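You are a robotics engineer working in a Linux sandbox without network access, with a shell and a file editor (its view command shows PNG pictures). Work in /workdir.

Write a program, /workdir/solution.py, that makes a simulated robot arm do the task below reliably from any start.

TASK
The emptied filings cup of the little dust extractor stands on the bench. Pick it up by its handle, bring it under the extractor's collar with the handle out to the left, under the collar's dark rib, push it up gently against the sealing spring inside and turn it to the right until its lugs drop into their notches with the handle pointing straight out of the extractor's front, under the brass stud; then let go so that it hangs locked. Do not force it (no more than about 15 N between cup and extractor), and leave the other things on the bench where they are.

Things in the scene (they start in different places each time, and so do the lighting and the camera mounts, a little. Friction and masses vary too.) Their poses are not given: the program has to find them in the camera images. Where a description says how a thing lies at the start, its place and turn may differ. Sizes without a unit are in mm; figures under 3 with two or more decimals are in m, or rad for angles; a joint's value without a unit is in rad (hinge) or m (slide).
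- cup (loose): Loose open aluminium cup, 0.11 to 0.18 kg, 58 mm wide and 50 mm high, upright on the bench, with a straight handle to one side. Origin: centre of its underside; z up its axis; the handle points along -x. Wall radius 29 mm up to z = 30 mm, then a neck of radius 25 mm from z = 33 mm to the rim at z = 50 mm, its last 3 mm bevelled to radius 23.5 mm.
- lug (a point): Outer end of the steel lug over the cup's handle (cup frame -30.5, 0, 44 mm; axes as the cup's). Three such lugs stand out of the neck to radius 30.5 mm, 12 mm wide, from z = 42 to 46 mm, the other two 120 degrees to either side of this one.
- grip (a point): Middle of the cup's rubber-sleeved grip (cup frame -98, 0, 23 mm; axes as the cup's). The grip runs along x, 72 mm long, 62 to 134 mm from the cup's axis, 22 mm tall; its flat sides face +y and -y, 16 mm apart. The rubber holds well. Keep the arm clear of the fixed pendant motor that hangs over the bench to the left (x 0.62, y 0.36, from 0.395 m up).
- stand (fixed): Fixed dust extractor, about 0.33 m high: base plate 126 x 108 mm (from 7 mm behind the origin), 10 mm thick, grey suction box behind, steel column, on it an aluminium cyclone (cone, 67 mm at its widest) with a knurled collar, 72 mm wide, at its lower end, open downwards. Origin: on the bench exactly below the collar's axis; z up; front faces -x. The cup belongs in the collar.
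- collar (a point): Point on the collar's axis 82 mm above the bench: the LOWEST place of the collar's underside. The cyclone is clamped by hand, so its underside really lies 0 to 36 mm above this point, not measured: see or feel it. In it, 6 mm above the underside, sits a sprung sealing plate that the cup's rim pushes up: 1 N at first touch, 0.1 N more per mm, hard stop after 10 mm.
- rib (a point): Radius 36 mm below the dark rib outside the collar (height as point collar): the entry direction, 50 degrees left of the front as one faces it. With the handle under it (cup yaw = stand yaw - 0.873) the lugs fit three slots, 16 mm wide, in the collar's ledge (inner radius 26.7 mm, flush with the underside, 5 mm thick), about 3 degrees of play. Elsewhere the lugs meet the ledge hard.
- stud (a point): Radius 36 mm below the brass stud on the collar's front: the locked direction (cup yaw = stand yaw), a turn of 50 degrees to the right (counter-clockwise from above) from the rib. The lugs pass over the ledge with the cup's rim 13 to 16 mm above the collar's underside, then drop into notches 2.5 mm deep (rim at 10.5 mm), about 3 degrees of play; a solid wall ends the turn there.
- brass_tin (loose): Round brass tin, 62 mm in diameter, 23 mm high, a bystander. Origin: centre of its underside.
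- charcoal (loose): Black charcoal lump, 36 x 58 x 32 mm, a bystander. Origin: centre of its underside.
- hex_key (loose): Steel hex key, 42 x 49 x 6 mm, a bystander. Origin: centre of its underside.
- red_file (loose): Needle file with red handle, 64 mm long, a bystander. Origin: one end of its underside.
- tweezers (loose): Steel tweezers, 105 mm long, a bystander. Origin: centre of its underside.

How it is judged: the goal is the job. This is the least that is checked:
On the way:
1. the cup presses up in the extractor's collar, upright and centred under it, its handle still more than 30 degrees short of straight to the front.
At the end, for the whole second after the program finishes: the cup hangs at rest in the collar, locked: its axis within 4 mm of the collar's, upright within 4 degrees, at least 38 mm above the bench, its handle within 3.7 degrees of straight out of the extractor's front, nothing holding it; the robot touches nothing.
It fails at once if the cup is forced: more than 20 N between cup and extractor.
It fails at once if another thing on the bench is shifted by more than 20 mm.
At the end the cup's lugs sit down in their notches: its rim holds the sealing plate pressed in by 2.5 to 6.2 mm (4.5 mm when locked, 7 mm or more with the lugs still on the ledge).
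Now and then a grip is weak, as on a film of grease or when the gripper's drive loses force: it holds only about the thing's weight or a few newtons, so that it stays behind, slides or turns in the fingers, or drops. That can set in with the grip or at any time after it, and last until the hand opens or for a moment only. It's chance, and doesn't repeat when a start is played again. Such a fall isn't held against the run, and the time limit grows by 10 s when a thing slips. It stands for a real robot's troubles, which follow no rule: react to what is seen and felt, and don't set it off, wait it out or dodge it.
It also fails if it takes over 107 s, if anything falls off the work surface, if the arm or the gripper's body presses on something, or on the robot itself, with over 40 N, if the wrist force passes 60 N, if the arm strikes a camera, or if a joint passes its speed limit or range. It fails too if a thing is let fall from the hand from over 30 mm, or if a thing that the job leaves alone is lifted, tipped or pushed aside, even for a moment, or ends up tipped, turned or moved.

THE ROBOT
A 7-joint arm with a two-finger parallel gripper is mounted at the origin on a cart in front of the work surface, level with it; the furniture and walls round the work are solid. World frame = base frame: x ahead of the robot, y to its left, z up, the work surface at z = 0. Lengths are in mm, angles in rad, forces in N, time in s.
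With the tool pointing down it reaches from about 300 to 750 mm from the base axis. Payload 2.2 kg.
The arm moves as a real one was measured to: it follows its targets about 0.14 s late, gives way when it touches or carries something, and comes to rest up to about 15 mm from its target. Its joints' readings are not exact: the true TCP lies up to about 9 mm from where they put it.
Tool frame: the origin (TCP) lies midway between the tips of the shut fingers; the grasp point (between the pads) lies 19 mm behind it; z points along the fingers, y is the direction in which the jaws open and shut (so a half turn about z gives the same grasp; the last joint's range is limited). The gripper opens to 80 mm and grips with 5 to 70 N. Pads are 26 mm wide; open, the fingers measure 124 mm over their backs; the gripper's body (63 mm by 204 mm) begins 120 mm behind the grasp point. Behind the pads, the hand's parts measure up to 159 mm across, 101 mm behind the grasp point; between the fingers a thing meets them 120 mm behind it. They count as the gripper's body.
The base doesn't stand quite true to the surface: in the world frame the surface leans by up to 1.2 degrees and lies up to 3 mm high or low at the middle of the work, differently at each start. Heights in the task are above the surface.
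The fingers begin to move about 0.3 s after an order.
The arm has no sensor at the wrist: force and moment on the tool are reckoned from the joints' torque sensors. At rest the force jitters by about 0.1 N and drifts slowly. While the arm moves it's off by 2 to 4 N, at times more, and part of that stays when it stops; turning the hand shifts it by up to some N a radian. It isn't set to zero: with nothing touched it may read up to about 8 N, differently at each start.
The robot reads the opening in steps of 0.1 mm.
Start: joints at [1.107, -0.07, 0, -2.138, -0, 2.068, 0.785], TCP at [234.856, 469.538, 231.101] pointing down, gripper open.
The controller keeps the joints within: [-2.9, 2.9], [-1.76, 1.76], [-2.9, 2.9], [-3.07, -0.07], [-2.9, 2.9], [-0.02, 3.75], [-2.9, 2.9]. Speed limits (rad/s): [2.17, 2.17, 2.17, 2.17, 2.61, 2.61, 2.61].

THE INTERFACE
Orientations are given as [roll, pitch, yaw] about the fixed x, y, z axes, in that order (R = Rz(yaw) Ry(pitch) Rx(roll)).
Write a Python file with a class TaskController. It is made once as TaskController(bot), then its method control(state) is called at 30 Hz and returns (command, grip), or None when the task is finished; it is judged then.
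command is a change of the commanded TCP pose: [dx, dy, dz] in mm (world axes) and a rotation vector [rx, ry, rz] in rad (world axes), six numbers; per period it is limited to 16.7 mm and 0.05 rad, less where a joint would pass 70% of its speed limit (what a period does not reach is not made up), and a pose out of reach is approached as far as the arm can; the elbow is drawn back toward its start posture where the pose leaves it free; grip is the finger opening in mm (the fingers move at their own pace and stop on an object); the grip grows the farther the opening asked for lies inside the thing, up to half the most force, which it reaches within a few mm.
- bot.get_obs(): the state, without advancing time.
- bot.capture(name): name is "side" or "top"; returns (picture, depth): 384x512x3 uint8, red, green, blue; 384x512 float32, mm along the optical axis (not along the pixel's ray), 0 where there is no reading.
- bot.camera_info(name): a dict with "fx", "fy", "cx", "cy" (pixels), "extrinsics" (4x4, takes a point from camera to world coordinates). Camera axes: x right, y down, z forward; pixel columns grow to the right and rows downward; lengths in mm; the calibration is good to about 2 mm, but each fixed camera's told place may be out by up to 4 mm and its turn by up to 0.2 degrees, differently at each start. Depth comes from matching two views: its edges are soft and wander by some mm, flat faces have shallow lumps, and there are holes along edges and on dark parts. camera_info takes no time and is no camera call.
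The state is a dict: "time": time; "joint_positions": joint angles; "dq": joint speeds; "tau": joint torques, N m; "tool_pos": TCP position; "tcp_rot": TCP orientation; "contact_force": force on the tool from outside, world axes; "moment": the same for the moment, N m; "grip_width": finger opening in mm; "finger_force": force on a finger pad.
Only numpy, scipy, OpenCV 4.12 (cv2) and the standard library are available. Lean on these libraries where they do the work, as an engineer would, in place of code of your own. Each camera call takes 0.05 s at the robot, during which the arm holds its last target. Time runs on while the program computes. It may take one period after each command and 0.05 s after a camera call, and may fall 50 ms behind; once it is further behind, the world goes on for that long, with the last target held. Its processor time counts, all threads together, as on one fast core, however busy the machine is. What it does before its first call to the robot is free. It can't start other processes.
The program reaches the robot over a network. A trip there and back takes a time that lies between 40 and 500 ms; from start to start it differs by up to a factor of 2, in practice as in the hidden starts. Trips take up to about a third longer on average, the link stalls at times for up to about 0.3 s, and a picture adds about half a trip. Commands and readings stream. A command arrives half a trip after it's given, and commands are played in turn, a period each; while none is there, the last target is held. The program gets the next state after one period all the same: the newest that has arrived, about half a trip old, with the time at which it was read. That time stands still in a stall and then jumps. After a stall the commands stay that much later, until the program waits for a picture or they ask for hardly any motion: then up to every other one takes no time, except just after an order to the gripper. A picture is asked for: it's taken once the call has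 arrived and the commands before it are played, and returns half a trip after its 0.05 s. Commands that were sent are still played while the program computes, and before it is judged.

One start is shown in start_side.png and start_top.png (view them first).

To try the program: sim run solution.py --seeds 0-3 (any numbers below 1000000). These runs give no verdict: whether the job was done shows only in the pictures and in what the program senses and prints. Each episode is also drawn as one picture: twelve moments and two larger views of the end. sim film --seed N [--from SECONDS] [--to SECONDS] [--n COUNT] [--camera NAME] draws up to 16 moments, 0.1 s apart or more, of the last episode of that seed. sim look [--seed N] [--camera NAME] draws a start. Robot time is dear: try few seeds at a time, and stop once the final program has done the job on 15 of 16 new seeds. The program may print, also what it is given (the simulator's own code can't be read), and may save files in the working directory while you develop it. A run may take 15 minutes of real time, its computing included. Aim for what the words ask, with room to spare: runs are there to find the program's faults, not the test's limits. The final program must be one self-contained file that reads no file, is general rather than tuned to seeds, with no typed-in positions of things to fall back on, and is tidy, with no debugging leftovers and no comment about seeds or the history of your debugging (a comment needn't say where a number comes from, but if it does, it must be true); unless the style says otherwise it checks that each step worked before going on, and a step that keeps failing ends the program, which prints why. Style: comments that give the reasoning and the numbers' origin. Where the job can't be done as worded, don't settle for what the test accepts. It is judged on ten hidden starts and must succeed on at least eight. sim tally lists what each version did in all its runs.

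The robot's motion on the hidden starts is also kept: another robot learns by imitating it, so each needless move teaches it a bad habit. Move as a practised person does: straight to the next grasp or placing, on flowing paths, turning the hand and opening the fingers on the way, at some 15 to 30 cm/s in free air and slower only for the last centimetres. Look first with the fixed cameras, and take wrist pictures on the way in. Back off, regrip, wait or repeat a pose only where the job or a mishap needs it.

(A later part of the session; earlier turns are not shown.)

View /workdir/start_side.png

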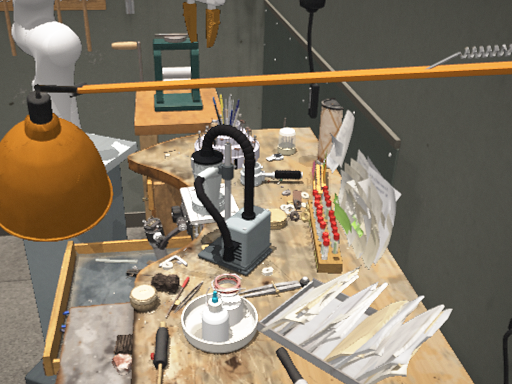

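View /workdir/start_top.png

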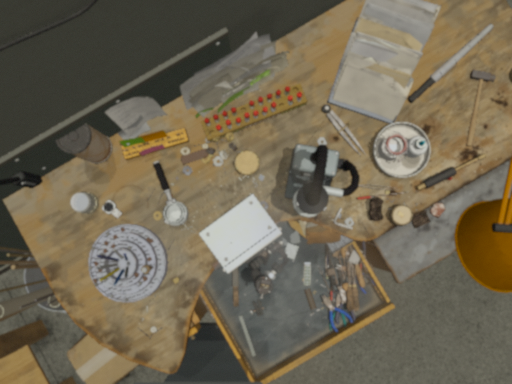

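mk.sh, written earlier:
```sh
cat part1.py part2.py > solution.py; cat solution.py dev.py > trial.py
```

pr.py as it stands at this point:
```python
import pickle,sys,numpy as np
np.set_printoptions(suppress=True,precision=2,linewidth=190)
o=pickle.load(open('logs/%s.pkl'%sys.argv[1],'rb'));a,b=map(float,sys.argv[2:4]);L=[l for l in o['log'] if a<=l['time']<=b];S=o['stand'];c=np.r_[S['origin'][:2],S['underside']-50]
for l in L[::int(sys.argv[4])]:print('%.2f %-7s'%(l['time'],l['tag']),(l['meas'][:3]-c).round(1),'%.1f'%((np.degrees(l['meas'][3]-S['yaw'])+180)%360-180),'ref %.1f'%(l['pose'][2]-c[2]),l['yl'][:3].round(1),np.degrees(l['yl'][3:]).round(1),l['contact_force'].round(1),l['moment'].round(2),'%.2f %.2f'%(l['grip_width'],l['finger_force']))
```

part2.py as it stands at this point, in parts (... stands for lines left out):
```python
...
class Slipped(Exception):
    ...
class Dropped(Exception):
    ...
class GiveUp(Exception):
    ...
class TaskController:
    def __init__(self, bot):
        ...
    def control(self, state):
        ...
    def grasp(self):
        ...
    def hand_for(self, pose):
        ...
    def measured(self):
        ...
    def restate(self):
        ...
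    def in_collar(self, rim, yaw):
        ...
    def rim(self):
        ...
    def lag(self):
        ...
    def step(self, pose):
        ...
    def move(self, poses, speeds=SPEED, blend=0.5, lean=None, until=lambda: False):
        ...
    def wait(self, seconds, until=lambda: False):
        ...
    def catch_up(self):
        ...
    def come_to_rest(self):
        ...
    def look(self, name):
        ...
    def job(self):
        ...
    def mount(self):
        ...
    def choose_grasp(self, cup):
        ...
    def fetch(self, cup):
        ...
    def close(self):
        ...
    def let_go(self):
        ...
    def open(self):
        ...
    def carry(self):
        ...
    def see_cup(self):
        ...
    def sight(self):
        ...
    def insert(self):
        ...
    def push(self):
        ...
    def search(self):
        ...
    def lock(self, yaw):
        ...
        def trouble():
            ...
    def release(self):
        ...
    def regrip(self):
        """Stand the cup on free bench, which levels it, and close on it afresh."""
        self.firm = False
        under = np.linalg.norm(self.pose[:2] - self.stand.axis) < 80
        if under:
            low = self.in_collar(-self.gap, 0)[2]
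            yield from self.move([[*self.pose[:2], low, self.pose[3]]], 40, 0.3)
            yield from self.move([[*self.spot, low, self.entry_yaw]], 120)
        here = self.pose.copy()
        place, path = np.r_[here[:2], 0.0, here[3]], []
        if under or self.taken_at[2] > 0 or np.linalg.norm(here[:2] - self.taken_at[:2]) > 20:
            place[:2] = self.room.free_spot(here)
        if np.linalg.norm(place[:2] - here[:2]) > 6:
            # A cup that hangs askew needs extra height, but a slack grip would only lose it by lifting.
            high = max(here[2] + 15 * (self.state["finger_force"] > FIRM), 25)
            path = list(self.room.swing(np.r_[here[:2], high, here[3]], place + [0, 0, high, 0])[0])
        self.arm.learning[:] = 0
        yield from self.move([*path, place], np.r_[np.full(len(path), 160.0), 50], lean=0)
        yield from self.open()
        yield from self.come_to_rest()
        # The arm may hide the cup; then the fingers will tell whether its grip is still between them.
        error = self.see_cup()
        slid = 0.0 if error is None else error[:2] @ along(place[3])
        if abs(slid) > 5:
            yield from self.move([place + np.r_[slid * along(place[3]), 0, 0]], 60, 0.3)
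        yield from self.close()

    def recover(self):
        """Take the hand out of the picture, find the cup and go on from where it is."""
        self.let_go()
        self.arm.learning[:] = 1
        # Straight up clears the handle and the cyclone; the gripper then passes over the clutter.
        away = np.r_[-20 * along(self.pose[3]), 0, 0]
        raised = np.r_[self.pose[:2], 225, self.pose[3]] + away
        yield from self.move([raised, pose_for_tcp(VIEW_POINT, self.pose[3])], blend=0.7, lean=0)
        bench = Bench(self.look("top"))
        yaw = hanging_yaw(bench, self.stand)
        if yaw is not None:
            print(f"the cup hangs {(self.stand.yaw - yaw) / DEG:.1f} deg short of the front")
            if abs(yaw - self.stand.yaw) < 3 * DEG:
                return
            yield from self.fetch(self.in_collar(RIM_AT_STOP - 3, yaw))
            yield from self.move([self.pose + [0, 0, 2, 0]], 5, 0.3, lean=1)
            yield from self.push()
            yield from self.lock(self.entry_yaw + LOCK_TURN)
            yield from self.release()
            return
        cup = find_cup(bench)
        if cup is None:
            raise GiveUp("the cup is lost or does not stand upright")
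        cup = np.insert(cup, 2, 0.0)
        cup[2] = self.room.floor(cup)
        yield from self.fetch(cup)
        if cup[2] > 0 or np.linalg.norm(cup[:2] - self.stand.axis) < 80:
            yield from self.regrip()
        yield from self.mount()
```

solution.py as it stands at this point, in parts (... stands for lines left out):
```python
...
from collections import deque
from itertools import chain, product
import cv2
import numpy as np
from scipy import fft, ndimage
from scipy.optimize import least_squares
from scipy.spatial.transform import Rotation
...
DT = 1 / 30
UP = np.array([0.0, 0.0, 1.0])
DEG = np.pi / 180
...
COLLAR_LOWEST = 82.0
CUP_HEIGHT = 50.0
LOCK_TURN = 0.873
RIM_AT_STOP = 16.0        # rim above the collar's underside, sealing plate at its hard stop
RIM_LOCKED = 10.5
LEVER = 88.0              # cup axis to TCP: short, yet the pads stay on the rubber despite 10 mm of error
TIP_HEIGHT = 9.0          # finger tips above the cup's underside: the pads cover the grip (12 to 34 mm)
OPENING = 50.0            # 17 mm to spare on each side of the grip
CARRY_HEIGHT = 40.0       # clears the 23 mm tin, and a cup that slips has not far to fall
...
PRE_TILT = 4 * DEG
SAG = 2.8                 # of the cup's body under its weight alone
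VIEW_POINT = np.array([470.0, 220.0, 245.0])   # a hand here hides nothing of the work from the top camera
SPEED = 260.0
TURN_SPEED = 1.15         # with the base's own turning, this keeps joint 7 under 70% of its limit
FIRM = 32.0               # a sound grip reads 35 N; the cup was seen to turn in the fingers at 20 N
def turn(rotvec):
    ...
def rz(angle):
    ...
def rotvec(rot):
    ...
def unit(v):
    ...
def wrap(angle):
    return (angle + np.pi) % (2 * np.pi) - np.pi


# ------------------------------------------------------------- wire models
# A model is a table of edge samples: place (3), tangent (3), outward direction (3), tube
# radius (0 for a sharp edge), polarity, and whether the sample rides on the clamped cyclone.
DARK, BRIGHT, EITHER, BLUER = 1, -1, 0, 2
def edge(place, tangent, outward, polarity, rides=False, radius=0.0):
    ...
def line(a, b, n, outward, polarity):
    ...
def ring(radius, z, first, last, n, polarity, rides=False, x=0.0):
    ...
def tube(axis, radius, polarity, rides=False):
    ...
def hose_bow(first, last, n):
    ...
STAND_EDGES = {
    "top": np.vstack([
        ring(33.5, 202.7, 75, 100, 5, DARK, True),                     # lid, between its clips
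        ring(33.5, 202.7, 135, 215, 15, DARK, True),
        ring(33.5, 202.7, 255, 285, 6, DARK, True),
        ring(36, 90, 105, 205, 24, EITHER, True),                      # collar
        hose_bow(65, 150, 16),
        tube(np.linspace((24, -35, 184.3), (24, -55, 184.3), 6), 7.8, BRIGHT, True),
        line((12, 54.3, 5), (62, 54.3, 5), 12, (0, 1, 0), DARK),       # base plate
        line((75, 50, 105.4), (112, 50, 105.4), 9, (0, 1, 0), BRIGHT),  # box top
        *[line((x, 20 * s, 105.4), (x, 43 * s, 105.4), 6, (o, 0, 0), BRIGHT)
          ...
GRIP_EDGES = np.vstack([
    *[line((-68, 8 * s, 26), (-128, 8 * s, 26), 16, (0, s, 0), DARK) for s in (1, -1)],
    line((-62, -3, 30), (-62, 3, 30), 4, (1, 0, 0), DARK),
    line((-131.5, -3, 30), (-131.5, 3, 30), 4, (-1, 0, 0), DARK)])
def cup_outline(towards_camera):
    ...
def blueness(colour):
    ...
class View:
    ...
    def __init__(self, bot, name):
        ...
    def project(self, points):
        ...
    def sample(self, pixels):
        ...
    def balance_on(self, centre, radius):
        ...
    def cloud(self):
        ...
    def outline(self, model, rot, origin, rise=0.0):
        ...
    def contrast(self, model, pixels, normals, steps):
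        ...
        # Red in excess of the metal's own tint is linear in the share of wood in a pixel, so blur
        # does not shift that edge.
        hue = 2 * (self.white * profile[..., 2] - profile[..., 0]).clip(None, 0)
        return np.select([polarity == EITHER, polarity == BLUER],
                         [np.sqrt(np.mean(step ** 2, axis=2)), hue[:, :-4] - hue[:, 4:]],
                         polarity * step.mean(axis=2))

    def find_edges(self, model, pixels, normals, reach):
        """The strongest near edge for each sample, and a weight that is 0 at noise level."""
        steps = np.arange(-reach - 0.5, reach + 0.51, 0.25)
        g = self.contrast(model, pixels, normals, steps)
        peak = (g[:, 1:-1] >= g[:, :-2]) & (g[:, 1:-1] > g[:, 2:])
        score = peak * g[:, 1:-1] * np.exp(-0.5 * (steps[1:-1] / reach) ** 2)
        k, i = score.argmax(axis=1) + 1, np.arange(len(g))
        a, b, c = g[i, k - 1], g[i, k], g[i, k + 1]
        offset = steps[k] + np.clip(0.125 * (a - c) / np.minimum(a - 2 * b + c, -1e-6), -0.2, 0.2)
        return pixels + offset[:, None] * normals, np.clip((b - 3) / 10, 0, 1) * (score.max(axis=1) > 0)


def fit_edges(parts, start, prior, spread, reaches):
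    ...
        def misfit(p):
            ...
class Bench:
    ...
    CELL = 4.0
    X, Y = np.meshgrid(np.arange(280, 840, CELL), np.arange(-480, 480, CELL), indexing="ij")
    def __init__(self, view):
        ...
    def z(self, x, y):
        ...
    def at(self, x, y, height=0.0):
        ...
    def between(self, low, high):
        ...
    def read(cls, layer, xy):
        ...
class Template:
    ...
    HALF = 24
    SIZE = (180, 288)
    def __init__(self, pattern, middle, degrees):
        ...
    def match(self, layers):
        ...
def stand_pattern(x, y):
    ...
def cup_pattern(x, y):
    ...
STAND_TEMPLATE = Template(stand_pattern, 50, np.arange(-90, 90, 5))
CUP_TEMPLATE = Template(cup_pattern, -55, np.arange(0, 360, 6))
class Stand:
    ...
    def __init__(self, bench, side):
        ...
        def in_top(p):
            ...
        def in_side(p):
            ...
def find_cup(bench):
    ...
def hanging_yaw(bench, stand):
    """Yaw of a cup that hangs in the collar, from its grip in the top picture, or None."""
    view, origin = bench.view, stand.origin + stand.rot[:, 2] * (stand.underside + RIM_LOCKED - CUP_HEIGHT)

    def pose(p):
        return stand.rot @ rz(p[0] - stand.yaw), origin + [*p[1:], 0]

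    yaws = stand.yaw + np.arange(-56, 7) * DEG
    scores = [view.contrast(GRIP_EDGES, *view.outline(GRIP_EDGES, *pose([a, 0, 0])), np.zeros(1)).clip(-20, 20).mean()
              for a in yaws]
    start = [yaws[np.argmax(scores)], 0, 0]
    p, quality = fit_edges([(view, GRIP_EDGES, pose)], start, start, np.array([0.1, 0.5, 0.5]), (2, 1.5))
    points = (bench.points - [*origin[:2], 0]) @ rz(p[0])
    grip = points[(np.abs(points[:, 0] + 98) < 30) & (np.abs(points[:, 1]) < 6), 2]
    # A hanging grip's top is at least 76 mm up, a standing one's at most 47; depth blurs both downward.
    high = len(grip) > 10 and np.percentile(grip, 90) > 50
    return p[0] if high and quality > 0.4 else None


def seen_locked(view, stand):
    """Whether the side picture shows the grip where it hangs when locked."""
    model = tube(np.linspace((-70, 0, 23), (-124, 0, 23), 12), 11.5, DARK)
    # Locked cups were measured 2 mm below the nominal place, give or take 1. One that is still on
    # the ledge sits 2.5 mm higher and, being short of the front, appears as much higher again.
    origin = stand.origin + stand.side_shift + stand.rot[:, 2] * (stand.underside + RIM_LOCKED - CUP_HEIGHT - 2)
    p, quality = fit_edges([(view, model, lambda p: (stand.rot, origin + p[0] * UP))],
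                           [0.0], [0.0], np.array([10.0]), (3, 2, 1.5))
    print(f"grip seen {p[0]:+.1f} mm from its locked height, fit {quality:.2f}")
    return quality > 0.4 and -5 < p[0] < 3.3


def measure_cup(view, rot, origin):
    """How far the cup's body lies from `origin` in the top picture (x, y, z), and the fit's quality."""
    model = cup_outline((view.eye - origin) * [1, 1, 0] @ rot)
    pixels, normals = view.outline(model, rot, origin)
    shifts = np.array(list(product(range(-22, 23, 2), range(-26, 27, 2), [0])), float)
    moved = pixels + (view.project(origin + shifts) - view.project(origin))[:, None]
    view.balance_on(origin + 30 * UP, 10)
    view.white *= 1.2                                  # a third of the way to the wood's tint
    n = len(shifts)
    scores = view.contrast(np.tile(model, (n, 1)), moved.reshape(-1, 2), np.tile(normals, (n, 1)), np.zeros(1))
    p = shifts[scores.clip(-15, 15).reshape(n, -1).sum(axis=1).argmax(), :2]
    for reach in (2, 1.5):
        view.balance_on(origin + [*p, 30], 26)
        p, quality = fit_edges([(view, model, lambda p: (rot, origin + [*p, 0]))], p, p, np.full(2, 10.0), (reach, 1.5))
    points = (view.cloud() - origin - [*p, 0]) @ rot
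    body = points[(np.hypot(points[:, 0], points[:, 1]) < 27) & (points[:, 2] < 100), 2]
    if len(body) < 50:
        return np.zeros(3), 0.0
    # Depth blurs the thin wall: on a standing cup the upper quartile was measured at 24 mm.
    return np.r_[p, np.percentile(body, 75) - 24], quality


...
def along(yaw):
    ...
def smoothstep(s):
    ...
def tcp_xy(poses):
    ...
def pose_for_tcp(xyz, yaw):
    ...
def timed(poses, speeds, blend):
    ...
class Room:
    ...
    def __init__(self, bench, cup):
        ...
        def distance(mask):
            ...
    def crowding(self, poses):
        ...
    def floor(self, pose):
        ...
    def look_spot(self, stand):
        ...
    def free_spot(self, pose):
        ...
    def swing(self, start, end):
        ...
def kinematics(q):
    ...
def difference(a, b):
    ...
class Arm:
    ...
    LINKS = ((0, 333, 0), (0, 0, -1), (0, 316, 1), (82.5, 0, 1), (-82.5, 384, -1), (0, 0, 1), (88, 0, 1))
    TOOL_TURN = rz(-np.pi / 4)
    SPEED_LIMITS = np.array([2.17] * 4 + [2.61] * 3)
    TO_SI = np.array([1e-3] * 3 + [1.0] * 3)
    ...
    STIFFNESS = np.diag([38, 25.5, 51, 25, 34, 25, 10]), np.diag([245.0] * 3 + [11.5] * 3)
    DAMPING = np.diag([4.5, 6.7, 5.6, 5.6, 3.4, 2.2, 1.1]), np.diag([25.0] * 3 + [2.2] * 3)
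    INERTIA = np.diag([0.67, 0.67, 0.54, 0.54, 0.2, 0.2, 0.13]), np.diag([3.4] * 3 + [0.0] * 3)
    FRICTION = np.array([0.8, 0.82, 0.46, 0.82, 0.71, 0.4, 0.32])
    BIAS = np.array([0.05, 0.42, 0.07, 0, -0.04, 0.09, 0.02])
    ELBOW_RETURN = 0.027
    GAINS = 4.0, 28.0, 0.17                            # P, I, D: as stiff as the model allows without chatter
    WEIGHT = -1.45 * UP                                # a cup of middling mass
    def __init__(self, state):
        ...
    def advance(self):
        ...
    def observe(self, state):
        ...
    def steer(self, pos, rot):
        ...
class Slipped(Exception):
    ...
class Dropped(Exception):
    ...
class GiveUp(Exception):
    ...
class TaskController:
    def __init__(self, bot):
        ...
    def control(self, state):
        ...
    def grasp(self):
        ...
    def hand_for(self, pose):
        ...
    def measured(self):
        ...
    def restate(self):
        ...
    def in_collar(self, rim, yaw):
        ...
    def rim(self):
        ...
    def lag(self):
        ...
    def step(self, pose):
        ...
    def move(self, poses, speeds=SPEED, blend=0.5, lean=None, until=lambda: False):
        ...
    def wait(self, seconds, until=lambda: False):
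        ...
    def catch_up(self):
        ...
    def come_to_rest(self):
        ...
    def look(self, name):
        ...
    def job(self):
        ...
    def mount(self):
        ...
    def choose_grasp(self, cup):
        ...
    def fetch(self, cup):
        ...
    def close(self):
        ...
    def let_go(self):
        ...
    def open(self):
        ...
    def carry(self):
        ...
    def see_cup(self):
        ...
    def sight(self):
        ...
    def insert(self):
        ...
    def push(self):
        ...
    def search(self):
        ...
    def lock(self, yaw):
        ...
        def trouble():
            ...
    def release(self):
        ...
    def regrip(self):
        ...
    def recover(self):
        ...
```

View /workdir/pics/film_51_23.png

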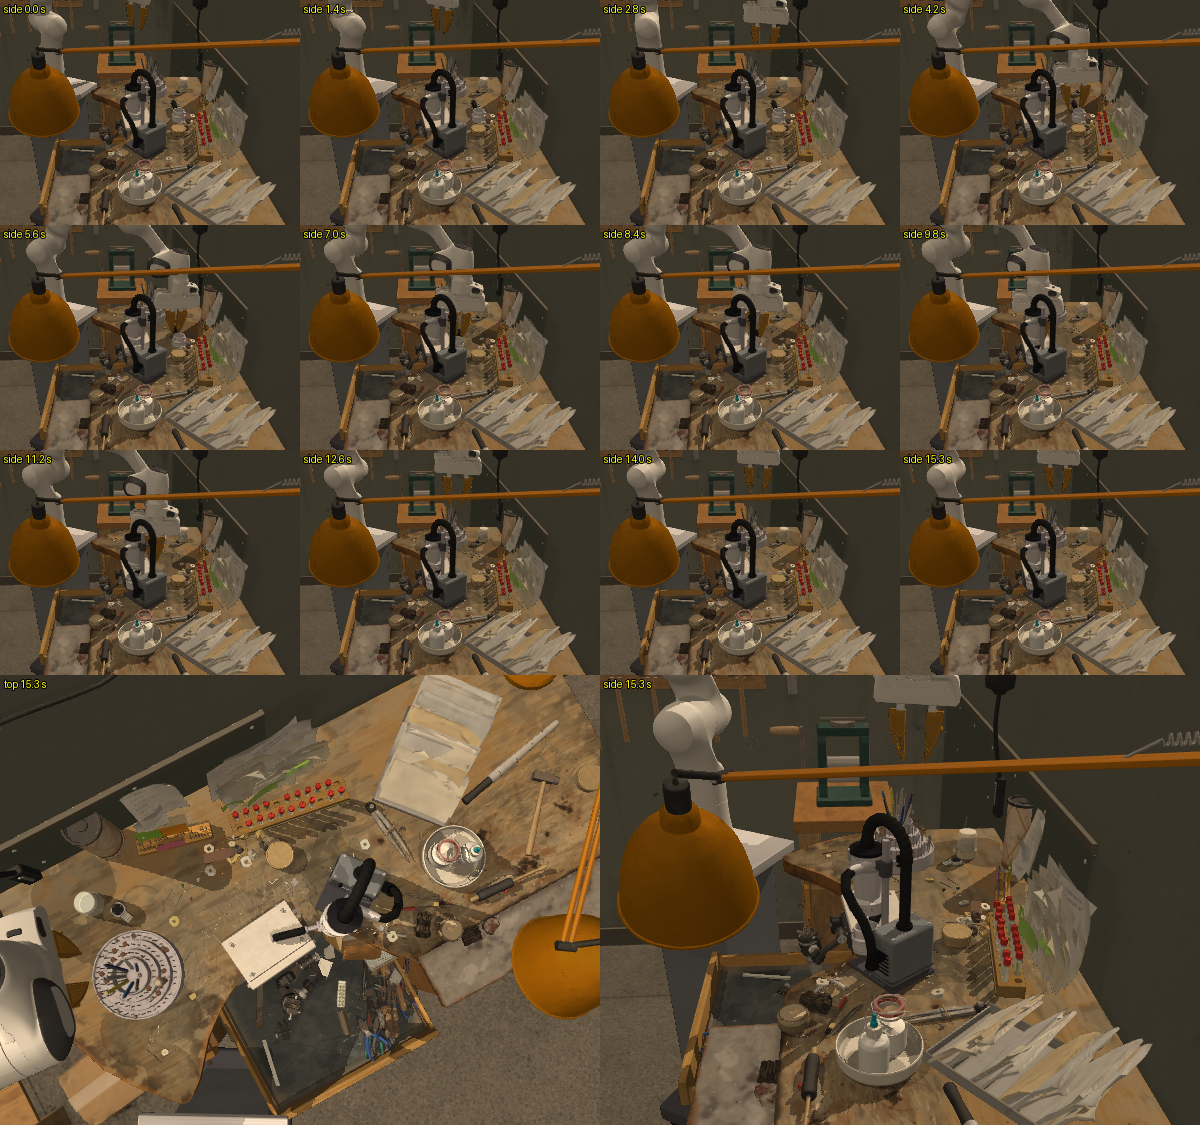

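```bash
cd /workdir; sed -n 322,396p part1.py; cat > look23.py <<'E'
import pickle,sys,cv2,numpy as np
from solution import *
d=pickle.load(open('logs/%s.pkl'%sys.argv[1],'rb'))
name,vd,st,m=d['pics'][-1]
v=View.__new__(View);v.__dict__.update(vd)
print(name,d['stand'])
p=v.project(np.r_[d['stand']['axis'],50]).astype(int)
im=v.image.clip(0,255).astype(np.uint8)[p[1]-70:p[1]+70,p[0]-110:p[0]+70,::-1]
cv2.imwrite('t.png',cv2.resize(im,None,fx=5,fy=5,interpolation=cv2.INTER_CUBIC))
for l in d['log'][::6]:
    if 8<l['time']<13: print(round(l['time'],1),l['tag'],np.round(l['meas'],1),l['grip_width'],l['finger_force'])
E
python look23.py 2628
```

View /workdir/t.png

```text
    metal = (r < 29) | ((x < 0) & (x > -60) & (np.abs(y) < 5))
    around = (np.abs(r - 40) < 6) & (np.abs(y) > 12 * (x < 0))
    return (2.0 * grip - beside - 0.5 * metal, 0.5 * (metal - 1.0 * around),
            grip + 1.0 * (np.abs(r - 24) < 7) - 0.5 * (around | beside))


# The extractor's front has to face the robot for the job to be within reach.
STAND_TEMPLATE = Template(stand_pattern, 50, np.arange(-90, 90, 5))
CUP_TEMPLATE = Template(cup_pattern, -55, np.arange(0, 360, 6))


class Stand:
    """Pose of the extractor in the top camera's frame, and the height of its collar."""

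    def __init__(self, bench, side):
        x, y, yaw, _ = STAND_TEMPLATE.match([bench.between(170, 340), bench.between(85, 130)])
        local = (bench.points - [x, y, 0]) @ rz(yaw)
        bow = local[(np.abs(local[:, 0] - 50) < 25) & (np.abs(local[:, 1]) < 15) & (local[:, 2] > 240), 2]
        self.quality = 0.0
        if len(bow) < 10:
            return
        rise = np.clip(np.percentile(bow, 85) - 277, 0, 36)

        # Parameters: origin (3), lean (2), yaw, rise, and the side camera's error in place (3)
        # and in lean (2) against the top camera.
        def in_top(p):
            return turn([*p[3:5], 0]) @ rz(p[5]), p[:3], p[6]

        def in_side(p):
            return turn([*(p[3:5] + p[10:12]), 0]) @ rz(p[5]), p[:3] + p[7:10], p[6]

        prior = np.r_[bench.at(x, y), bench.tilt[:2], yaw, rise, np.zeros(5)]
        spread = np.array([20, 20, 2, 0.002, 0.002, 0.3, 4, 6, 6, 6, 0.003, 0.003])
        top = (bench.view, STAND_EDGES["top"], in_top)
        p = np.r_[fit_edges([top], prior[:7], prior[:7], spread[:7], (4, 4, 3, 2))[0], np.zeros(5)]

        # The cameras may disagree by several pixels: slide the model over the side picture first.
        model = STAND_EDGES["side"]
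        shifts = [side.rot @ [a, b, 0] for a in range(-18, 19, 3) for b in range(-18, 19, 3)]
        pixels, normals = side.outline(model, *in_top(p))
        scores = [side.contrast(model, pixels + side.project(p[:3] + s) - side.project(p[:3]), normals,
                                np.zeros(1)).clip(-30, 30).sum() for s in shifts]
        p[7:10] = shifts[np.argmax(scores)]
        p, self.quality = fit_edges([top, (side, model, in_side)], p, prior, spread, (3, 2, 2, 1.5, 1.5))
        self.rot, self.origin, rise = in_top(p)
        self.yaw, self.underside, self.side_shift = p[5], COLLAR_LOWEST + rise, p[7:10]
        # Where the opening was found by touch, on average, against the fitted model.
        self.axis = (self.origin + self.rot @ [-1.0, -1.3, 0])[:2]


def find_cup(bench):
    """(x, y, yaw) of the cup standing on the bench, or None."""
    x, y, yaw, score = CUP_TEMPLATE.match([np.clip(2.5 - 3.5 * bench.grey, 0, 1),
                                           np.clip(bench.hue / 0.3, 0, 1), bench.between(12, 70)])
    view = bench.view
    view.balance_on(bench.at(x, y, 30.0), 22)
    model = np.vstack([GRIP_EDGES, cup_outline((view.eye - [x, y, 0]) * [1, 1, 0] @ rz(yaw))])
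    p, quality = fit_edges([(view, model, lambda p: (bench.rot @ rz(p[2]), bench.at(p[0], p[1])))],
                           [x, y, yaw], [x, y, yaw], np.array([20, 20, 0.3]), (3, 3, 2, 1.5, 1.5))
    print(f"cup at ({p[0]:.0f}, {p[1]:.0f}), yaw {p[2] / DEG:.0f} deg, match {score:.2f}, fit {quality:.2f}")
    return p if score > 0.5 and quality > 0.4 else None


def hanging_yaw(bench, stand):
    """Yaw of a cup that hangs in the collar, from its grip in the top picture, or None."""
    view, origin = bench.view, stand.origin + stand.rot[:, 2] * (stand.underside + RIM_LOCKED - CUP_HEIGHT)

    def pose(p):
        return stand.rot @ rz(p[0] - stand.yaw), origin + [*p[1:], 0]

    yaws = stand.yaw + np.arange(-56, 7) * DEG
    scores = [view.contrast(GRIP_EDGES, *view.outline(GRIP_EDGES, *pose([a, 0, 0])), np.zeros(1)).clip(-20, 20).mean()
              for a in yaws]
    start = [yaws[np.argmax(scores)], 0, 0]
    p, quality = fit_edges([(view, GRIP_EDGES, pose)], start, start, np.array([0.1, 0.5, 0.5]), (2, 1.5))
top {'quality': np.float64(0.8943894389438944), 'rot': array([[ 0.92009058,  0.39157888, -0.00996487],
       [-0.39149879,  0.92013372,  0.00909021],
       [ 0.01272854, -0.00446258,  0.99990903]]), 'origin': array([ 574.99933706, -253.10036273,   -5.43218435]), 'yaw': np.float64(-0.4023227047022658), 'underside': np.float64(108.18614566519535), 'side_shift': array([-6.44913227,  5.13525369,  7.21829499]), 'axis': array([ 573.57019393, -253.90503778])}
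8.0 insert [ 634.3 -177.7   42.5    5. ] 13.837 34.93054300546646
8.2 insert [ 634.4 -177.7   42.6    5. ] 13.837 34.930589497089386
8.4 insert [ 628.8 -185.6   41.4    5. ] 13.837 34.93063509464264
8.6 insert [ 612.2 -204.4   41.5    5. ] 13.837 34.93064358830452
8.8 insert [ 596.2 -224.6   42.8    5. ] 13.837 34.930544793605804
9.0 insert [ 579.3 -245.6   42.9    5. ] 13.837 34.93050500750542
9.2 insert [ 573.  -254.3   43.3    5. ] 13.837 34.93050053715706
9.4 regrip [ 574.3 -252.    43.3    5. ] 14.342 18.10782551765442
9.6 regrip [ 574.2 -254.9   44.3    5. ] 28.886000000000003 0.0
9.8 regrip [ 574.3 -255.    44.4    5. ] 29.997 0.0
10.0 regrip [ 573.6 -253.4   43.5    5. ] 29.997 0.0
10.2 regrip [ 577.  -247.5   44.3    5. ] 29.997 0.0
10.4 regrip [ 596.4 -226.9   46.1    5. ] 29.895999999999997 0.0
10.6 regrip [ 610.4 -208.6   43.8    5. ] 12.625 0.0
10.8 recover [ 624.7 -190.5   44.2    5. ] 0.505 0.0
11.0 recover [ 622.6 -192.8   40.2    5. ] 0.505 0.0
11.2 recover [ 619.7 -191.5   54.3    5. ] 8.181000000000001 0.0
11.4 recover [ 619.4 -185.1  105.2    5. ] 27.775000000000002 0.0
11.6 recover [ 619.5 -180.   161.5    5. ] 47.167 0.0
11.8 recover [ 616.6 -169.1  204.5    5. ] 49.995 0.0
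12.0 recover [ 605.6 -138.3  223.2    5. ] 49.995 0.0
12.2 recover [578.8 -87.3 223.5   5. ] 49.995 0.0
12.4 recover [562.2 -42.  231.1   5. ] 49.995 0.0
12.6 recover [544.9   5.1 234.4   5. ] 49.995 0.0
12.8 recover [530.7  41.3 235.8   5. ] 49.995 0.0
```

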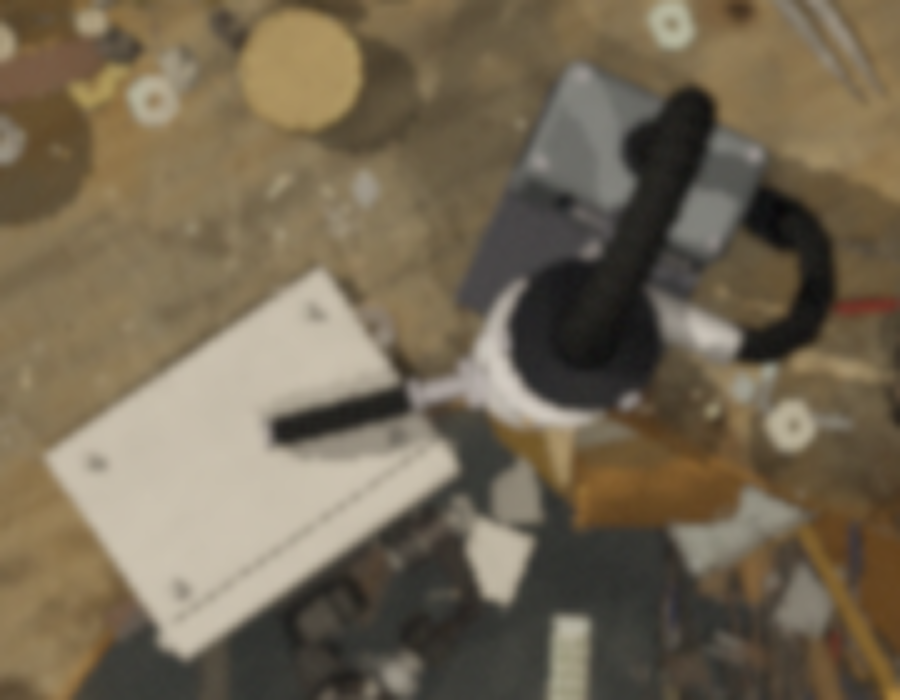

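```bash
cd /workdir; cat >> look23.py <<'E'
b=Bench(v);print(find_cup(b))
s=Stand.__new__(Stand);s.__dict__.update(d['stand']);print(hanging_yaw(b,s))
c=np.array(CUP_TEMPLATE.match([np.clip(2.5 - 3.5 * b.grey, 0, 1),np.clip(b.hue / 0.3, 0, 1), b.between(12, 70)]));print(c)
for y in(-30,-15,0,15,30):print([int(Bench.read(b.heights,(c[:2]+rz(c[2])[:2,:2]@[x,y])[None])[0]) for x in range(-150,-30,10)])
E
python look23.py 2628 | tail -9
```

```text
cup at (599, 283), yaw 81 deg, match 0.46, fit 0.40
None
None
[5.99435143e+02 2.85798118e+02 1.36135682e+00 4.58087027e-01]
[0, -1, 0, 2, 2, -2, -2, 0, -3, 0, 1, 2]
[1, 1, 4, 2, 1, 1, 0, 4, 2, 8, 4, 1]
[1, 3, 5, 5, 4, 4, 5, 14, 15, 13, 8, 7]
[8, 8, 5, 5, 3, 8, 10, 10, 12, 9, 2, 4]
[42, 41, 36, 40, 33, -163, 2, 0, 51, 385, 427, 177]
```

```bash
cd /workdir; cat > ed.py <<'E'
def rep(f,a,b):
    s=open(f).read();assert s.count(a)==1,(a,s.count(a));open(f,'w').write(s.replace(a,b))
E
cat > e1.py <<'E'
from ed import rep
f='part1.py'
rep(f,'''    def find_edges(self''','''    def slide(self, model, pose, shifts, cap):
        """Mean contrast under a posed model at each of many shifts; `cap` keeps one glaring edge from winning."""
        pixels, normals = self.outline(model, *pose)
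        moved = pixels + (self.project(pose[1] + shifts) - self.project(pose[1]))[:, None]
        n = len(shifts)
        steps = self.contrast(np.tile(model, (n, 1)), moved.reshape(-1, 2), np.tile(normals, (n, 1)), np.zeros(1))
        return steps.clip(-cap, cap).reshape(n, -1).mean(axis=1)

    def find_edges(self''')
rep(f,'''        shifts = [side.rot @ [a, b, 0] for a in range(-18, 19, 3) for b in range(-18, 19, 3)]
        pixels, normals = side.outline(model, *in_top(p))
        scores = [side.contrast(model, pixels + side.project(p[:3] + s) - side.project(p[:3]), normals,
                                np.zeros(1)).clip(-30, 30).sum() for s in shifts]
        p[7:10] = shifts[np.argmax(scores)]
''','''        shifts = grid(18, 18, 3) @ side.rot.T
        p[7:10] = shifts[side.slide(model, in_top(p), shifts, 30).argmax()]
''')
rep(f,'''    pixels, normals = view.outline(model, rot, origin)
    shifts = np.array(list(product(range(-22, 23, 2), range(-26, 27, 2), [0])), float)
    moved = pixels + (view.project(origin + shifts) - view.project(origin))[:, None]
''','''    shifts = grid(22, 26, 2)
''')
rep(f,'''    n = len(shifts)
    scores = view.contrast(np.tile(model, (n, 1)), moved.reshape(-1, 2), np.tile(normals, (n, 1)), np.zeros(1))
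    p = shifts[scores.clip(-15, 15).reshape(n, -1).sum(axis=1).argmax(), :2]
''','''    p = shifts[view.slide(model, (rot, origin), shifts, 15).argmax(), :2]
''')
rep(f,'''    return (angle + np.pi) % (2 * np.pi) - np.pi
''','''    return (angle + np.pi) % (2 * np.pi) - np.pi


def grid(half_x, half_y, step):
    return np.array(list(product(range(-half_x, half_x + 1, step), range(-half_y, half_y + 1, step), [0])), float)
''')
s=open(f).read()
a=s.index('def hanging_yaw');b=s.index('def seen_locked')
s=s[:a]+'''def find_grip(bench, stand, height, play):
    """A cup whose body the cyclone hides, by its grip alone: (x, y, yaw) and the grip's top, or None.

    The cup's underside is taken to be at `height`, its axis within `play` of the collar's.
    """
    origin, shifts = stand.origin + height * stand.rot[:, 2], grid(play, play, 3)

    def pose(p):
        return bench.rot @ rz(p[2]), origin + [*p[:2], 0]

    yaws = stand.yaw + np.arange(-57 - play, 7, 1.5) * DEG
    scores = np.array([bench.view.slide(GRIP_EDGES, pose([0, 0, yaw]), shifts, 20) for yaw in yaws])
    k, i = np.unravel_index(scores.argmax(), scores.shape)
    start = [*shifts[i, :2], yaws[k]]
    p, quality = fit_edges([(bench.view, GRIP_EDGES, pose)], start, start,
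                           np.array([0.5 + play / 3, 0.5 + play / 3, 0.1]), (2, 1.5))
    p[:2] += origin[:2]
    points = (bench.points - [*p[:2], 0]) @ rz(p[2])
    grip = points[(np.abs(points[:, 0] + 98) < 30) & (np.abs(points[:, 1]) < 6), 2]
    return (p, np.percentile(grip, 90)) if quality > 0.4 and len(grip) > 10 else None


'''+s[b:]
open(f,'w').write(s)
f='part2.py'
s=open(f).read()
a=s.index('        yaw = hanging_yaw')
s=s[:a]+'''        # A hanging grip's top is at least 76 mm up, a standing one's at most 47; depth blurs both downward.
        found = find_grip(bench, self.stand, self.in_collar(RIM_LOCKED, 0)[2], 0)
        if found is not None and found[1] > 50:
            yield from self.finish_turn(found[0][2])
            return
        cup = find_cup(bench)
        if cup is None:
            found = find_grip(bench, self.stand, 0, 30)
            if found is None or found[1] < 10:
                raise GiveUp("the cup is lost or does not stand upright")
            # Take it farther out if the gripper's body would come too near the cyclone.
            cup = found[0]
            cup[:2] -= np.clip((cup[:2] - self.stand.axis) @ along(cup[2]), 0, 30) * along(cup[2])
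        cup = np.insert(cup, 2, 0.0)
        cup[2] = self.room.floor(cup)
        yield from self.fetch(cup)
        # On the base plate, or partly on it, the cup stands askew.
        if cup[2] > 0 or np.linalg.norm(cup[:2] - self.stand.axis) < 80:
            yield from self.regrip()
        yield from self.mount()

    def finish_turn(self, yaw):
        """Take a cup that hangs on the ledge and turn it the rest of the way."""
        print(f"the cup hangs {(self.stand.yaw - yaw) / DEG:.1f} deg short of the front")
        if abs(yaw - self.stand.yaw) < 3 * DEG:
            return
        yield from self.fetch(self.in_collar(RIM_AT_STOP - 3, yaw))
        yield from self.move([self.pose + [0, 0, 2, 0]], 5, 0.3, lean=1)
        yield from self.push()
        yield from self.lock(self.entry_yaw + LOCK_TURN)
        yield from self.release()
'''
open(f,'w').write(s)
rep(f,"low = self.in_collar(-self.gap, 0)[2]\n","low = min(self.in_collar(-self.gap, 0)[2], self.pose[2] + 14)   # up only to clear the base plate\n")
E
python e1.py; sh mk.sh; cat > look23.py <<'E'
import pickle,sys,cv2,numpy as np,time
from solution import *
d=pickle.load(open('logs/%s.pkl'%sys.argv[1],'rb'))
name,vd,st,m=[p for p in d['pics'] if p[0]=='top'][int(sys.argv[2])]
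v=View.__new__(View);v.__dict__.update(vd)
b=Bench(v);s=Stand.__new__(Stand);s.__dict__.update(d['stand'])
t=time.time();print(s.axis,s.yaw,find_grip(b,s,s.underside-39.5,0),find_grip(b,s,0,30),time.time()-t)
E
python look23.py 2628 -1;python look23.py 2628 0; for f in $(ls -t logs|head -8); do python look23.py ${f%.pkl} 0; done
```

```text
[ 573.57019393 -253.90503778] -0.4023227047022658 (array([ 574.13223175, -252.45348222,   -1.24803621]), np.float64(36.979543659607046)) (array([ 568.10659647, -245.44164238,   -1.3089439 ]), np.float64(37.42710601006768)) 0.48725128173828125
[ 573.57019393 -253.90503778] -0.4023227047022658 None (array([ 561.19917084, -278.32531021,   -0.91467593]), np.float64(-3.9620404204562294)) 0.4860553741455078
[ 624.57986272 -236.53354644] -0.3142488587961432 None None 0.4675328731536865
[ 614.38947869 -218.36839786] -0.2720219687535049 None None 0.4888122081756592
[ 573.57019393 -253.90503778] -0.4023227047022658 None (array([ 561.19917084, -278.32531021,   -0.91467593]), np.float64(-3.9620404204562294)) 0.4813981056213379
[ 601.92639812 -241.93451228] -0.21736017401404975 None (array([ 6.34577757e+02, -2.39702151e+02, -1.80969837e-01]), np.float64(12.531209026646234)) 0.4871699810028076
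[ 633.05296    -225.96610747] -0.41909753770940655 None (array([ 668.76800307, -191.2260685 ,   -0.94722668]), np.float64(7.627084673218372)) 0.4934389591217041
[ 623.40907101 -250.58588109] -0.2654198896783273 None (array([ 616.92350164, -236.44101876,   -1.80895647]), np.float64(4.979662932501272)) 0.4977283477783203
[ 618.05727845 -263.45954336] -0.31853765519966115 None (array([ 605.86774909, -291.40244233,   -0.67591823]), np.float64(-119.38975307949312)) 0.4760153293609619
[ 628.10707541 -229.88066656] -0.16943631711013402 None (array([ 5.98865340e+02, -2.30755069e+02, -1.85404399e-01]), np.float64(-28.455677307581045)) 0.49332761764526367
```

```bash
cd /workdir; sed -i 's/found\[1\] < 10:/found[1] < 18:/' part2.py; sh mk.sh
cat trial.py fault.py > f23.py; echo "FAULT=('insert',1.0,1.0,30,False)" >> f23.py; sim run f23.py --seeds 23
cat trial.py fault.py > f26.py; echo "FAULT=('carry',1.0,1.0,30,False)" >> f26.py; sim run f26.py --seeds 26
cp trial.py f27.py; cat >> f27.py <<'E'
_T4=TaskController
class TaskController(_T4):
    _n=0
    def lock(s,yaw):
        s._n+=1
        yield from super().lock(yaw-(20*DEG if s._n==1 else 0))
E
sim run f27.py --seeds 27
```

```text
seed 23: ran (24.59 s, 0.46 s of it while the program computed)
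  peaks (forces smoothed over 0.04 s; joint_speed as a share of its limit): {'wrist_N': 5.55, 'joint_speed': 0.41}
  printed:
    cup at (682, -31), yaw 302 deg, match 0.73, fit 0.96
    cup seen [-0.5 -2.1 -4.4] mm from its expected place, fit 1.00
    8.1 s: the grip lost its force; setting the cup down to take it anew
    cup seen [-2.6  5.3 -6.1] mm from its expected place, fit 1.00
    cup seen [ 1.  -1.1 -1.7] mm from its expected place, fit 1.00
    stopped with the rim at 17.4 mm
    lowered: rim at 7.5 mm, hand held up by 4.2 mm
    grip seen +0.3 mm from its locked height, fit 0.54
    the cup hangs locked
    logs/2887.pkl cpu [0.0009 0.0154 0.367 ] delay 0.108
    fault at 9.0083
seed 23 drawn, picture: /workdir/pics/film_54_23.png
1 run
seed 26: ran (31.88 s, 0.48 s of it while the program computed)
  peaks (forces smoothed over 0.04 s; joint_speed as a share of its limit): {'wrist_N': 5.83, 'joint_speed': 0.44}
  printed:
    cup at (657, 119), yaw 57 deg, match 0.84, fit 0.98
    6.8 s: the grip lost its force; setting the cup down to take it anew
    8.1 s: the fingers are empty; looking for the cup
    cup at (573, -23), yaw 356 deg, match 0.62, fit 0.86
    cup seen [-0.   4.5 -5.2] mm from its expected place, fit 1.00
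    cup seen [ 1.9 -1.6 -7.8] mm from its expected place, fit 1.00
    stopped with the rim at 19.7 mm
    lowered: rim at 9.3 mm, hand held up by 3.6 mm
    grip seen +1.0 mm from its locked height, fit 0.96
    the cup hangs locked
    logs/2910.pkl cpu [0.0013 0.0112 0.4772] delay 0.167
    fault at 6.3083
seed 26 drawn, picture: /workdir/pics/film_55_26.png
1 run
seed 27: ran (34.25 s, 0.72 s of it while the program computed)
  peaks (forces smoothed over 0.04 s; joint_speed as a share of its limit): {'wrist_N': 7.15, 'joint_speed': 0.48}
  printed:
    cup at (604, 142), yaw 122 deg, match 0.78, fit 0.95
    cup seen [ 2.8 10.6  0.1] mm from its expected place, fit 0.95
    stopped with the rim at 15.2 mm
    lowered: rim at 9.2 mm, hand held up by 7.4 mm
    grip seen -4.1 mm from its locked height, fit 0.04
    19.2 s: the side camera does not show the handle under the stud; looking for the cup
    the cup hangs 17.0 deg short of the front
    stopped with the rim at 19.3 mm
    lowered: rim at 11.0 mm, hand held up by 5.5 mm
    grip seen -0.7 mm from its locked height, fit 0.96
    the cup hangs locked
    logs/2933.pkl cpu [0.0019 0.0054 0.5073] delay 0.158
seed 27 drawn, picture: /workdir/pics/film_56_27.png
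1 run
```

```bash
cd /workdir; sim run f23.py --seeds 23
```

```text
seed 23: ran (41.74 s, 0.51 s of it while the program computed)
  peaks (forces smoothed over 0.04 s; joint_speed as a share of its limit): {'wrist_N': 5.65, 'joint_speed': 0.41}
  printed:
    cup at (682, -31), yaw 302 deg, match 0.73, fit 0.96
    cup seen [-0.8 -2.2 -3.4] mm from its expected place, fit 1.00
    8.4 s: the grip lost its force; setting the cup down to take it anew
    10.6 s: the fingers are empty; looking for the cup
    cup at (645, -162), yaw 294 deg, match 0.77, fit 0.99
    cup seen [ 0.5  0.2 -2.7] mm from its expected place, fit 1.00
    22.3 s: the grip lost its force; setting the cup down to take it anew
    cup seen [ 2.9  2.8 -1.5] mm from its expected place, fit 0.95
    cup seen [-0.6  3.3 -5.2] mm from its expected place, fit 1.00
    stopped with the rim at 17.0 mm
    lowered: rim at 7.8 mm, hand held up by 4.6 mm
    grip seen -1.2 mm from its locked height, fit 0.62
    the cup hangs locked
    logs/2969.pkl cpu [0.0012 0.0116 0.3444] delay 0.1
    fault at 8.9083
seed 23 drawn, picture: /workdir/pics/film_57_23.png
1 run
```

```bash
cd /workdir; cat > ff.py <<'E'
import pickle,sys,numpy as np
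np.set_printoptions(suppress=True,precision=1,linewidth=150)
d=pickle.load(open('logs/%s.pkl'%sys.argv[1],'rb'))
for l in d['log'][::int(sys.argv[4])]:
    if float(sys.argv[2])<l['time']<float(sys.argv[3]): print(round(l['time'],2),l['tag'],l['meas'],round(l['grip_width'],2),round(l['finger_force'],1),l['g'],np.array(l['contact_force']))
E
python ff.py 2887 7.2 11.5 3; echo; python ff.py 2969 7.6 11 3; echo;  python ff.py 2969 21.5 24 3
```

```text
7.37 carry [ 634.4 -176.2   42.1    5. ] 13.84 34.9 0.0 [-3.4  4.7 -1.3]
7.47 carry [ 633.6 -176.4   42.5    5. ] 13.84 34.9 0.0 [-4.1  3.9 -2.4]
8.04 insert [ 634.3 -177.8   42.5    5. ] 13.84 34.9 0.0 [-5.   5.  -0.6]
8.14 regrip [ 634.3 -177.9   42.6    5. ] 13.84 26.2 0.0 [-5.2  5.4 -0.1]
8.25 regrip [ 634.3 -177.3   42.4    5. ] 13.53 35.0 0.0 [-4.9  5.  -0.1]
8.34 regrip [ 633.8 -178.4   42.3    5. ] 13.53 35.0 0.0 [-5.2  4.8 -1.1]
8.44 regrip [ 633.5 -178.8   42.3    5. ] 13.53 35.0 0.0 [-4.5  5.4 -2.9]
8.55 regrip [ 636.7 -178.6   44.7    5. ] 13.53 35.0 0.0 [-6.7  5.1 -1.5]
8.64 regrip [ 648.7 -179.4   48.1    5. ] 13.53 35.0 0.0 [-7.9  5.7 -0.5]
8.74 regrip [ 665.  -180.9   46.1    5. ] 13.53 35.0 0.0 [-2.8  5.6 -0.7]
8.85 regrip [ 669.8 -181.9   35.9    5. ] 13.53 35.0 0.0 [-4.2  5.1 -3.8]
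8.94 regrip [ 665.1 -181.6   28.1    5. ] 13.53 35.0 0.0 [-5.   4.7 -2.8]
9.04 regrip [ 662.3 -181.    24.6    5. ] 13.53 35.0 0.0 [-4.6  5.2 -1.1]
9.15 regrip [ 662.  -180.7   21.7    5. ] 13.53 35.0 0.0 [-6.4  5.9 -1.3]
9.23 regrip [ 662.  -180.1   18.9    5. ] 13.53 35.0 0.0 [-5.7  5.1  0.4]
9.33 regrip [ 662.5 -179.2   16.1    5. ] 13.53 35.0 0.0 [-6.6  5.9  1.5]
9.45 regrip [ 663.4 -178.4   12.7    5. ] 14.44 17.1 0.0 [-5.8  5.3  2.5]
9.54 regrip [ 664.2 -178.4    9.3    5. ] 21.31 0.0 0.0 [-4.8  6.   1.5]
9.65 regrip [ 664.4 -179.7    5.7    5. ] 28.79 0.0 0.0 [-6.9  4.8  0.1]
10.02 regrip [ 665.3 -181.3    5.5    5. ] 30.0 0.0 50.0 [-4.9  5.3 -0.5]
10.12 regrip [ 665.  -181.     5.2    5. ] 30.0 0.0 50.0 [-3.1  5.5  0.9]
10.22 regrip [ 664.3 -180.6    3.5    5. ] 30.0 0.0 50.0 [-2.2  4.8  1. ]
10.32 regrip [ 661.6 -177.2    0.     5. ] 30.0 0.0 50.0 [-3.5  2.9 -0.7]
10.42 close [ 661.3 -174.7   -0.4    5. ] 30.7 0.9 0.0 [-5.   5.3  0.9]
10.52 close [ 661.8 -174.7    1.     5. ] 38.48 0.0 0.0 [-4.1  5.7  0.6]
10.62 close [ 661.7 -174.9    1.     5. ] 47.87 0.0 0.0 [-5.   5.1  0.3]
10.72 close [ 661.7 -174.9    1.     5. ] 49.69 0.0 0.0 [-5.1  5.3  0.6]
10.82 close [ 661.7 -174.9    1.     5. ] 49.29 0.0 0.0 [-5.1  5.1  0.2]
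10.93 close [ 661.7 -174.9    1.     5. ] 41.51 0.0 0.0 [-4.9  5.1  0.4]
11.03 close [ 661.7 -174.9    1.     5. ] 31.82 0.0 0.0 [-4.6  5.1  0.4]
11.12 close [ 661.6 -174.9    1.     5. ] 21.82 0.0 0.0 [-4.7  5.   0.2]
11.22 carry [ 661.6 -174.9   -0.     5. ] 13.53 35.0 0.0 [-4.9  4.9  0.7]
11.32 carry [ 661.6 -175.    -0.2    5. ] 13.53 35.0 0.0 [-4.9  4.9  0.9]
11.43 carry [ 661.6 -175.1   -0.5    5. ] 13.53 35.0 0.0 [-5.2  5.8  1.2]

7.94 insert [ 634.1 -177.6   42.8    5. ] 13.84 34.9 0.0 [-5.   5.5 -0.8]
8.04 insert [ 634.1 -178.    42.9    5. ] 13.84 34.9 0.0 [-5.1  5.  -1.1]
8.14 insert [ 633.9 -178.2   42.9    5. ] 13.84 34.9 0.0 [-4.7  5.4 -1.2]
8.25 insert [ 633.2 -180.    42.7    5. ] 13.84 34.9 0.0 [-3.3  5.1 -0.8]
8.34 insert [ 628.9 -185.9   41.6    5. ] 13.84 34.9 0.0 [-4.1  6.9 -0.8]
8.44 regrip [ 620.7 -195.5   41.     5. ] 13.53 35.0 0.0 [-2.8  6.8 -5.6]
8.55 regrip [ 611.4 -204.9   41.2    5. ] 13.53 35.0 0.0 [-6.1  2.7 -1. ]
8.64 regrip [ 612.5 -203.5   43.3    5. ] 13.53 35.0 0.0 [-6.6  4.3 -1.7]
8.74 regrip [ 617.7 -196.3   45.6    5. ] 13.53 35.0 0.0 [-3.7  7.2 -1.9]
8.85 regrip [ 618.2 -196.5   45.1    5. ] 13.53 35.0 0.0 [-5.4  5.8 -3.9]
8.94 regrip [ 617.4 -197.9   43.7    5. ] 13.53 35.0 0.0 [-4.9  4.9 -2.3]
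9.04 regrip [ 617.1 -198.1   42.9    5. ] 13.53 35.0 0.0 [-5.4  4.6 -2.2]
9.15 regrip [ 620.  -194.4   43.1    5. ] 13.53 35.0 0.0 [-7.6  4.3 -3.4]
9.23 regrip [ 626.  -187.7   43.6    5. ] 13.53 35.0 0.0 [-5.7  3.1 -2.1]
9.33 regrip [ 634.4 -177.7   43.3    5. ] 13.84 28.0 0.0 [-4.7  5.2 -3.1]
9.45 regrip [ 638.4 -173.    42.2    5. ] 22.02 0.0 0.0 [-3.9  4.2 -0.3]
9.54 regrip [ 637.9 -174.3   42.3    5. ] 28.58 0.0 0.0 [-5.1  5.1  0.5]
9.65 regrip [ 637.5 -176.    42.5    5. ] 29.9 0.0 0.0 [-6.6  4.5  0.2]
9.75 regrip [ 636.9 -177.    42.6    5. ] 30.0 0.0 0.0 [-6.   5.1  0.3]
9.84 regrip [ 637.6 -177.4   44.     5. ] 30.0 0.0 0.0 [-6.6  5.8 -0.8]
9.94 regrip [ 646.7 -178.1   48.6    5. ] 30.0 0.0 0.0 [-5.8  5.7 -0.5]
10.03 regrip [ 661.3 -180.4   50.     5. ] 30.0 0.0 0.0 [-4.3  5.6 -0.5]
10.14 regrip [ 671.3 -182.3   42.5    5. ] 30.0 0.0 0.0 [-2.2  4.4  1. ]
10.24 regrip [ 667.9 -181.9   32.6    5. ] 30.0 0.6 0.0 [-4.1  5.9 -0.4]
10.35 regrip [ 666.  -180.3   29.3    5. ] 29.29 0.9 0.0 [-3.6  4.1  0.6]
10.44 regrip [ 665.8 -180.5   27.6    5. ] 22.32 0.0 0.0 [-3.6  5.9 -0.6]
10.54 regrip [ 664.8 -181.1   23.1    5. ] 12.62 0.0 0.0 [-5.9  3.3  1.3]
10.64 recover [ 664.6 -181.7   17.3    5. ] 3.03 0.0 50.0 [-4.9  5.3  1. ]
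10.75 recover [ 665.4 -182.    11.3    5. ] 0.51 0.0 50.0 [-6.3  5.1 -0. ]
10.84 recover [ 665.6 -181.9    8.4    5. ] 0.51 0.0 50.0 [-4.   3.8 -2.3]
10.93 recover [ 665.9 -181.3    8.5    5. ] 0.51 0.0 50.0 [-3.6  5.  -0.5]

21.54 push [ 573.3 -253.4   49.     5. ] 13.53 35.0 0.0 [-3.8  5.7 -1.6]
21.64 push [ 573.3 -253.4   50.2    5. ] 13.53 35.0 0.0 [-3.4  5.  -1.8]
21.73 push [ 573.3 -253.6   51.4    5. ] 13.53 35.0 0.0 [-4.2  5.3 -1.3]
21.84 push [ 573.3 -253.7   53.     5. ] 13.53 35.0 0.0 [-2.9  4.6 -2.9]
21.94 push [ 573.5 -253.7   54.5    5. ] 13.53 35.0 0.0 [-3.8  5.3 -2.7]
22.05 push [ 574.2 -253.8   56.1    5. ] 13.53 35.0 0.0 [-4.1  5.4 -1.8]
22.14 push [ 574.8 -253.8   57.4    5. ] 13.53 35.0 0.0 [-5.7  4.2 -2.2]
22.23 push [ 575.  -253.9   58.5    5. ] 13.53 35.0 0.0 [-6.4  4.3 -1.2]
22.33 regrip [ 575.  -253.9   59.7    5. ] 13.53 35.0 0.0 [-5.9  6.8 -3.3]
22.44 regrip [ 575.  -253.8   60.7    5. ] 13.53 35.0 0.0 [-5.5  6.4 -3.3]
22.54 regrip [ 575.  -253.8   61.3    5. ] 13.53 35.0 0.0 [-4.9  6.3 -1.9]
22.64 regrip [ 574.9 -253.8   61.2    5. ] 13.53 35.0 0.0 [-5.3  5.7 -2.4]
22.74 regrip [ 574.6 -253.8   59.     5. ] 13.53 35.0 0.0 [-5.1  5.2 -2. ]
22.85 regrip [ 573.9 -253.5   51.8    5. ] 13.53 35.0 0.0 [-4.5  5.3 -2.1]
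22.94 regrip [ 572.8 -253.2   46.1    5. ] 13.53 35.0 0.0 [-5.7  6.2 -3.1]
23.04 regrip [ 572.4 -253.    42.3    5. ] 13.53 35.0 0.0 [-4.5  6.2 -1.6]
23.15 regrip [ 572.3 -252.9   40.7    5. ] 13.53 35.0 0.0 [-4.4  5.8 -1.8]
23.24 regrip [ 572.6 -253.    40.8    5. ] 13.53 35.0 0.0 [-4.6  5.3 -1.6]
23.34 regrip [ 572.9 -253.    41.     5. ] 13.53 35.0 0.0 [-4.6  5.2 -1.8]
23.45 regrip [ 573.5 -251.9   41.1    5. ] 13.53 35.0 0.0 [-5.2  6.  -3.2]
23.54 regrip [ 576.8 -247.7   42.7    5. ] 13.53 35.0 0.0 [-6.5  2.5 -1.9]
23.63 regrip [ 583.7 -239.3   44.7    5. ] 13.53 35.0 0.0 [-5.  5. -1.]
23.74 regrip [ 594.9 -227.2   45.1    5. ] 13.53 35.0 0.0 [-3.1  5.2 -1.8]
23.84 regrip [ 603.1 -217.6   43.4    5. ] 13.53 35.0 0.0 [-4.2  4.5 -1.4]
23.94 regrip [ 609.2 -209.6   42.1    5. ] 13.53 35.0 0.0 [-4.5  3.1 -1.4]
```

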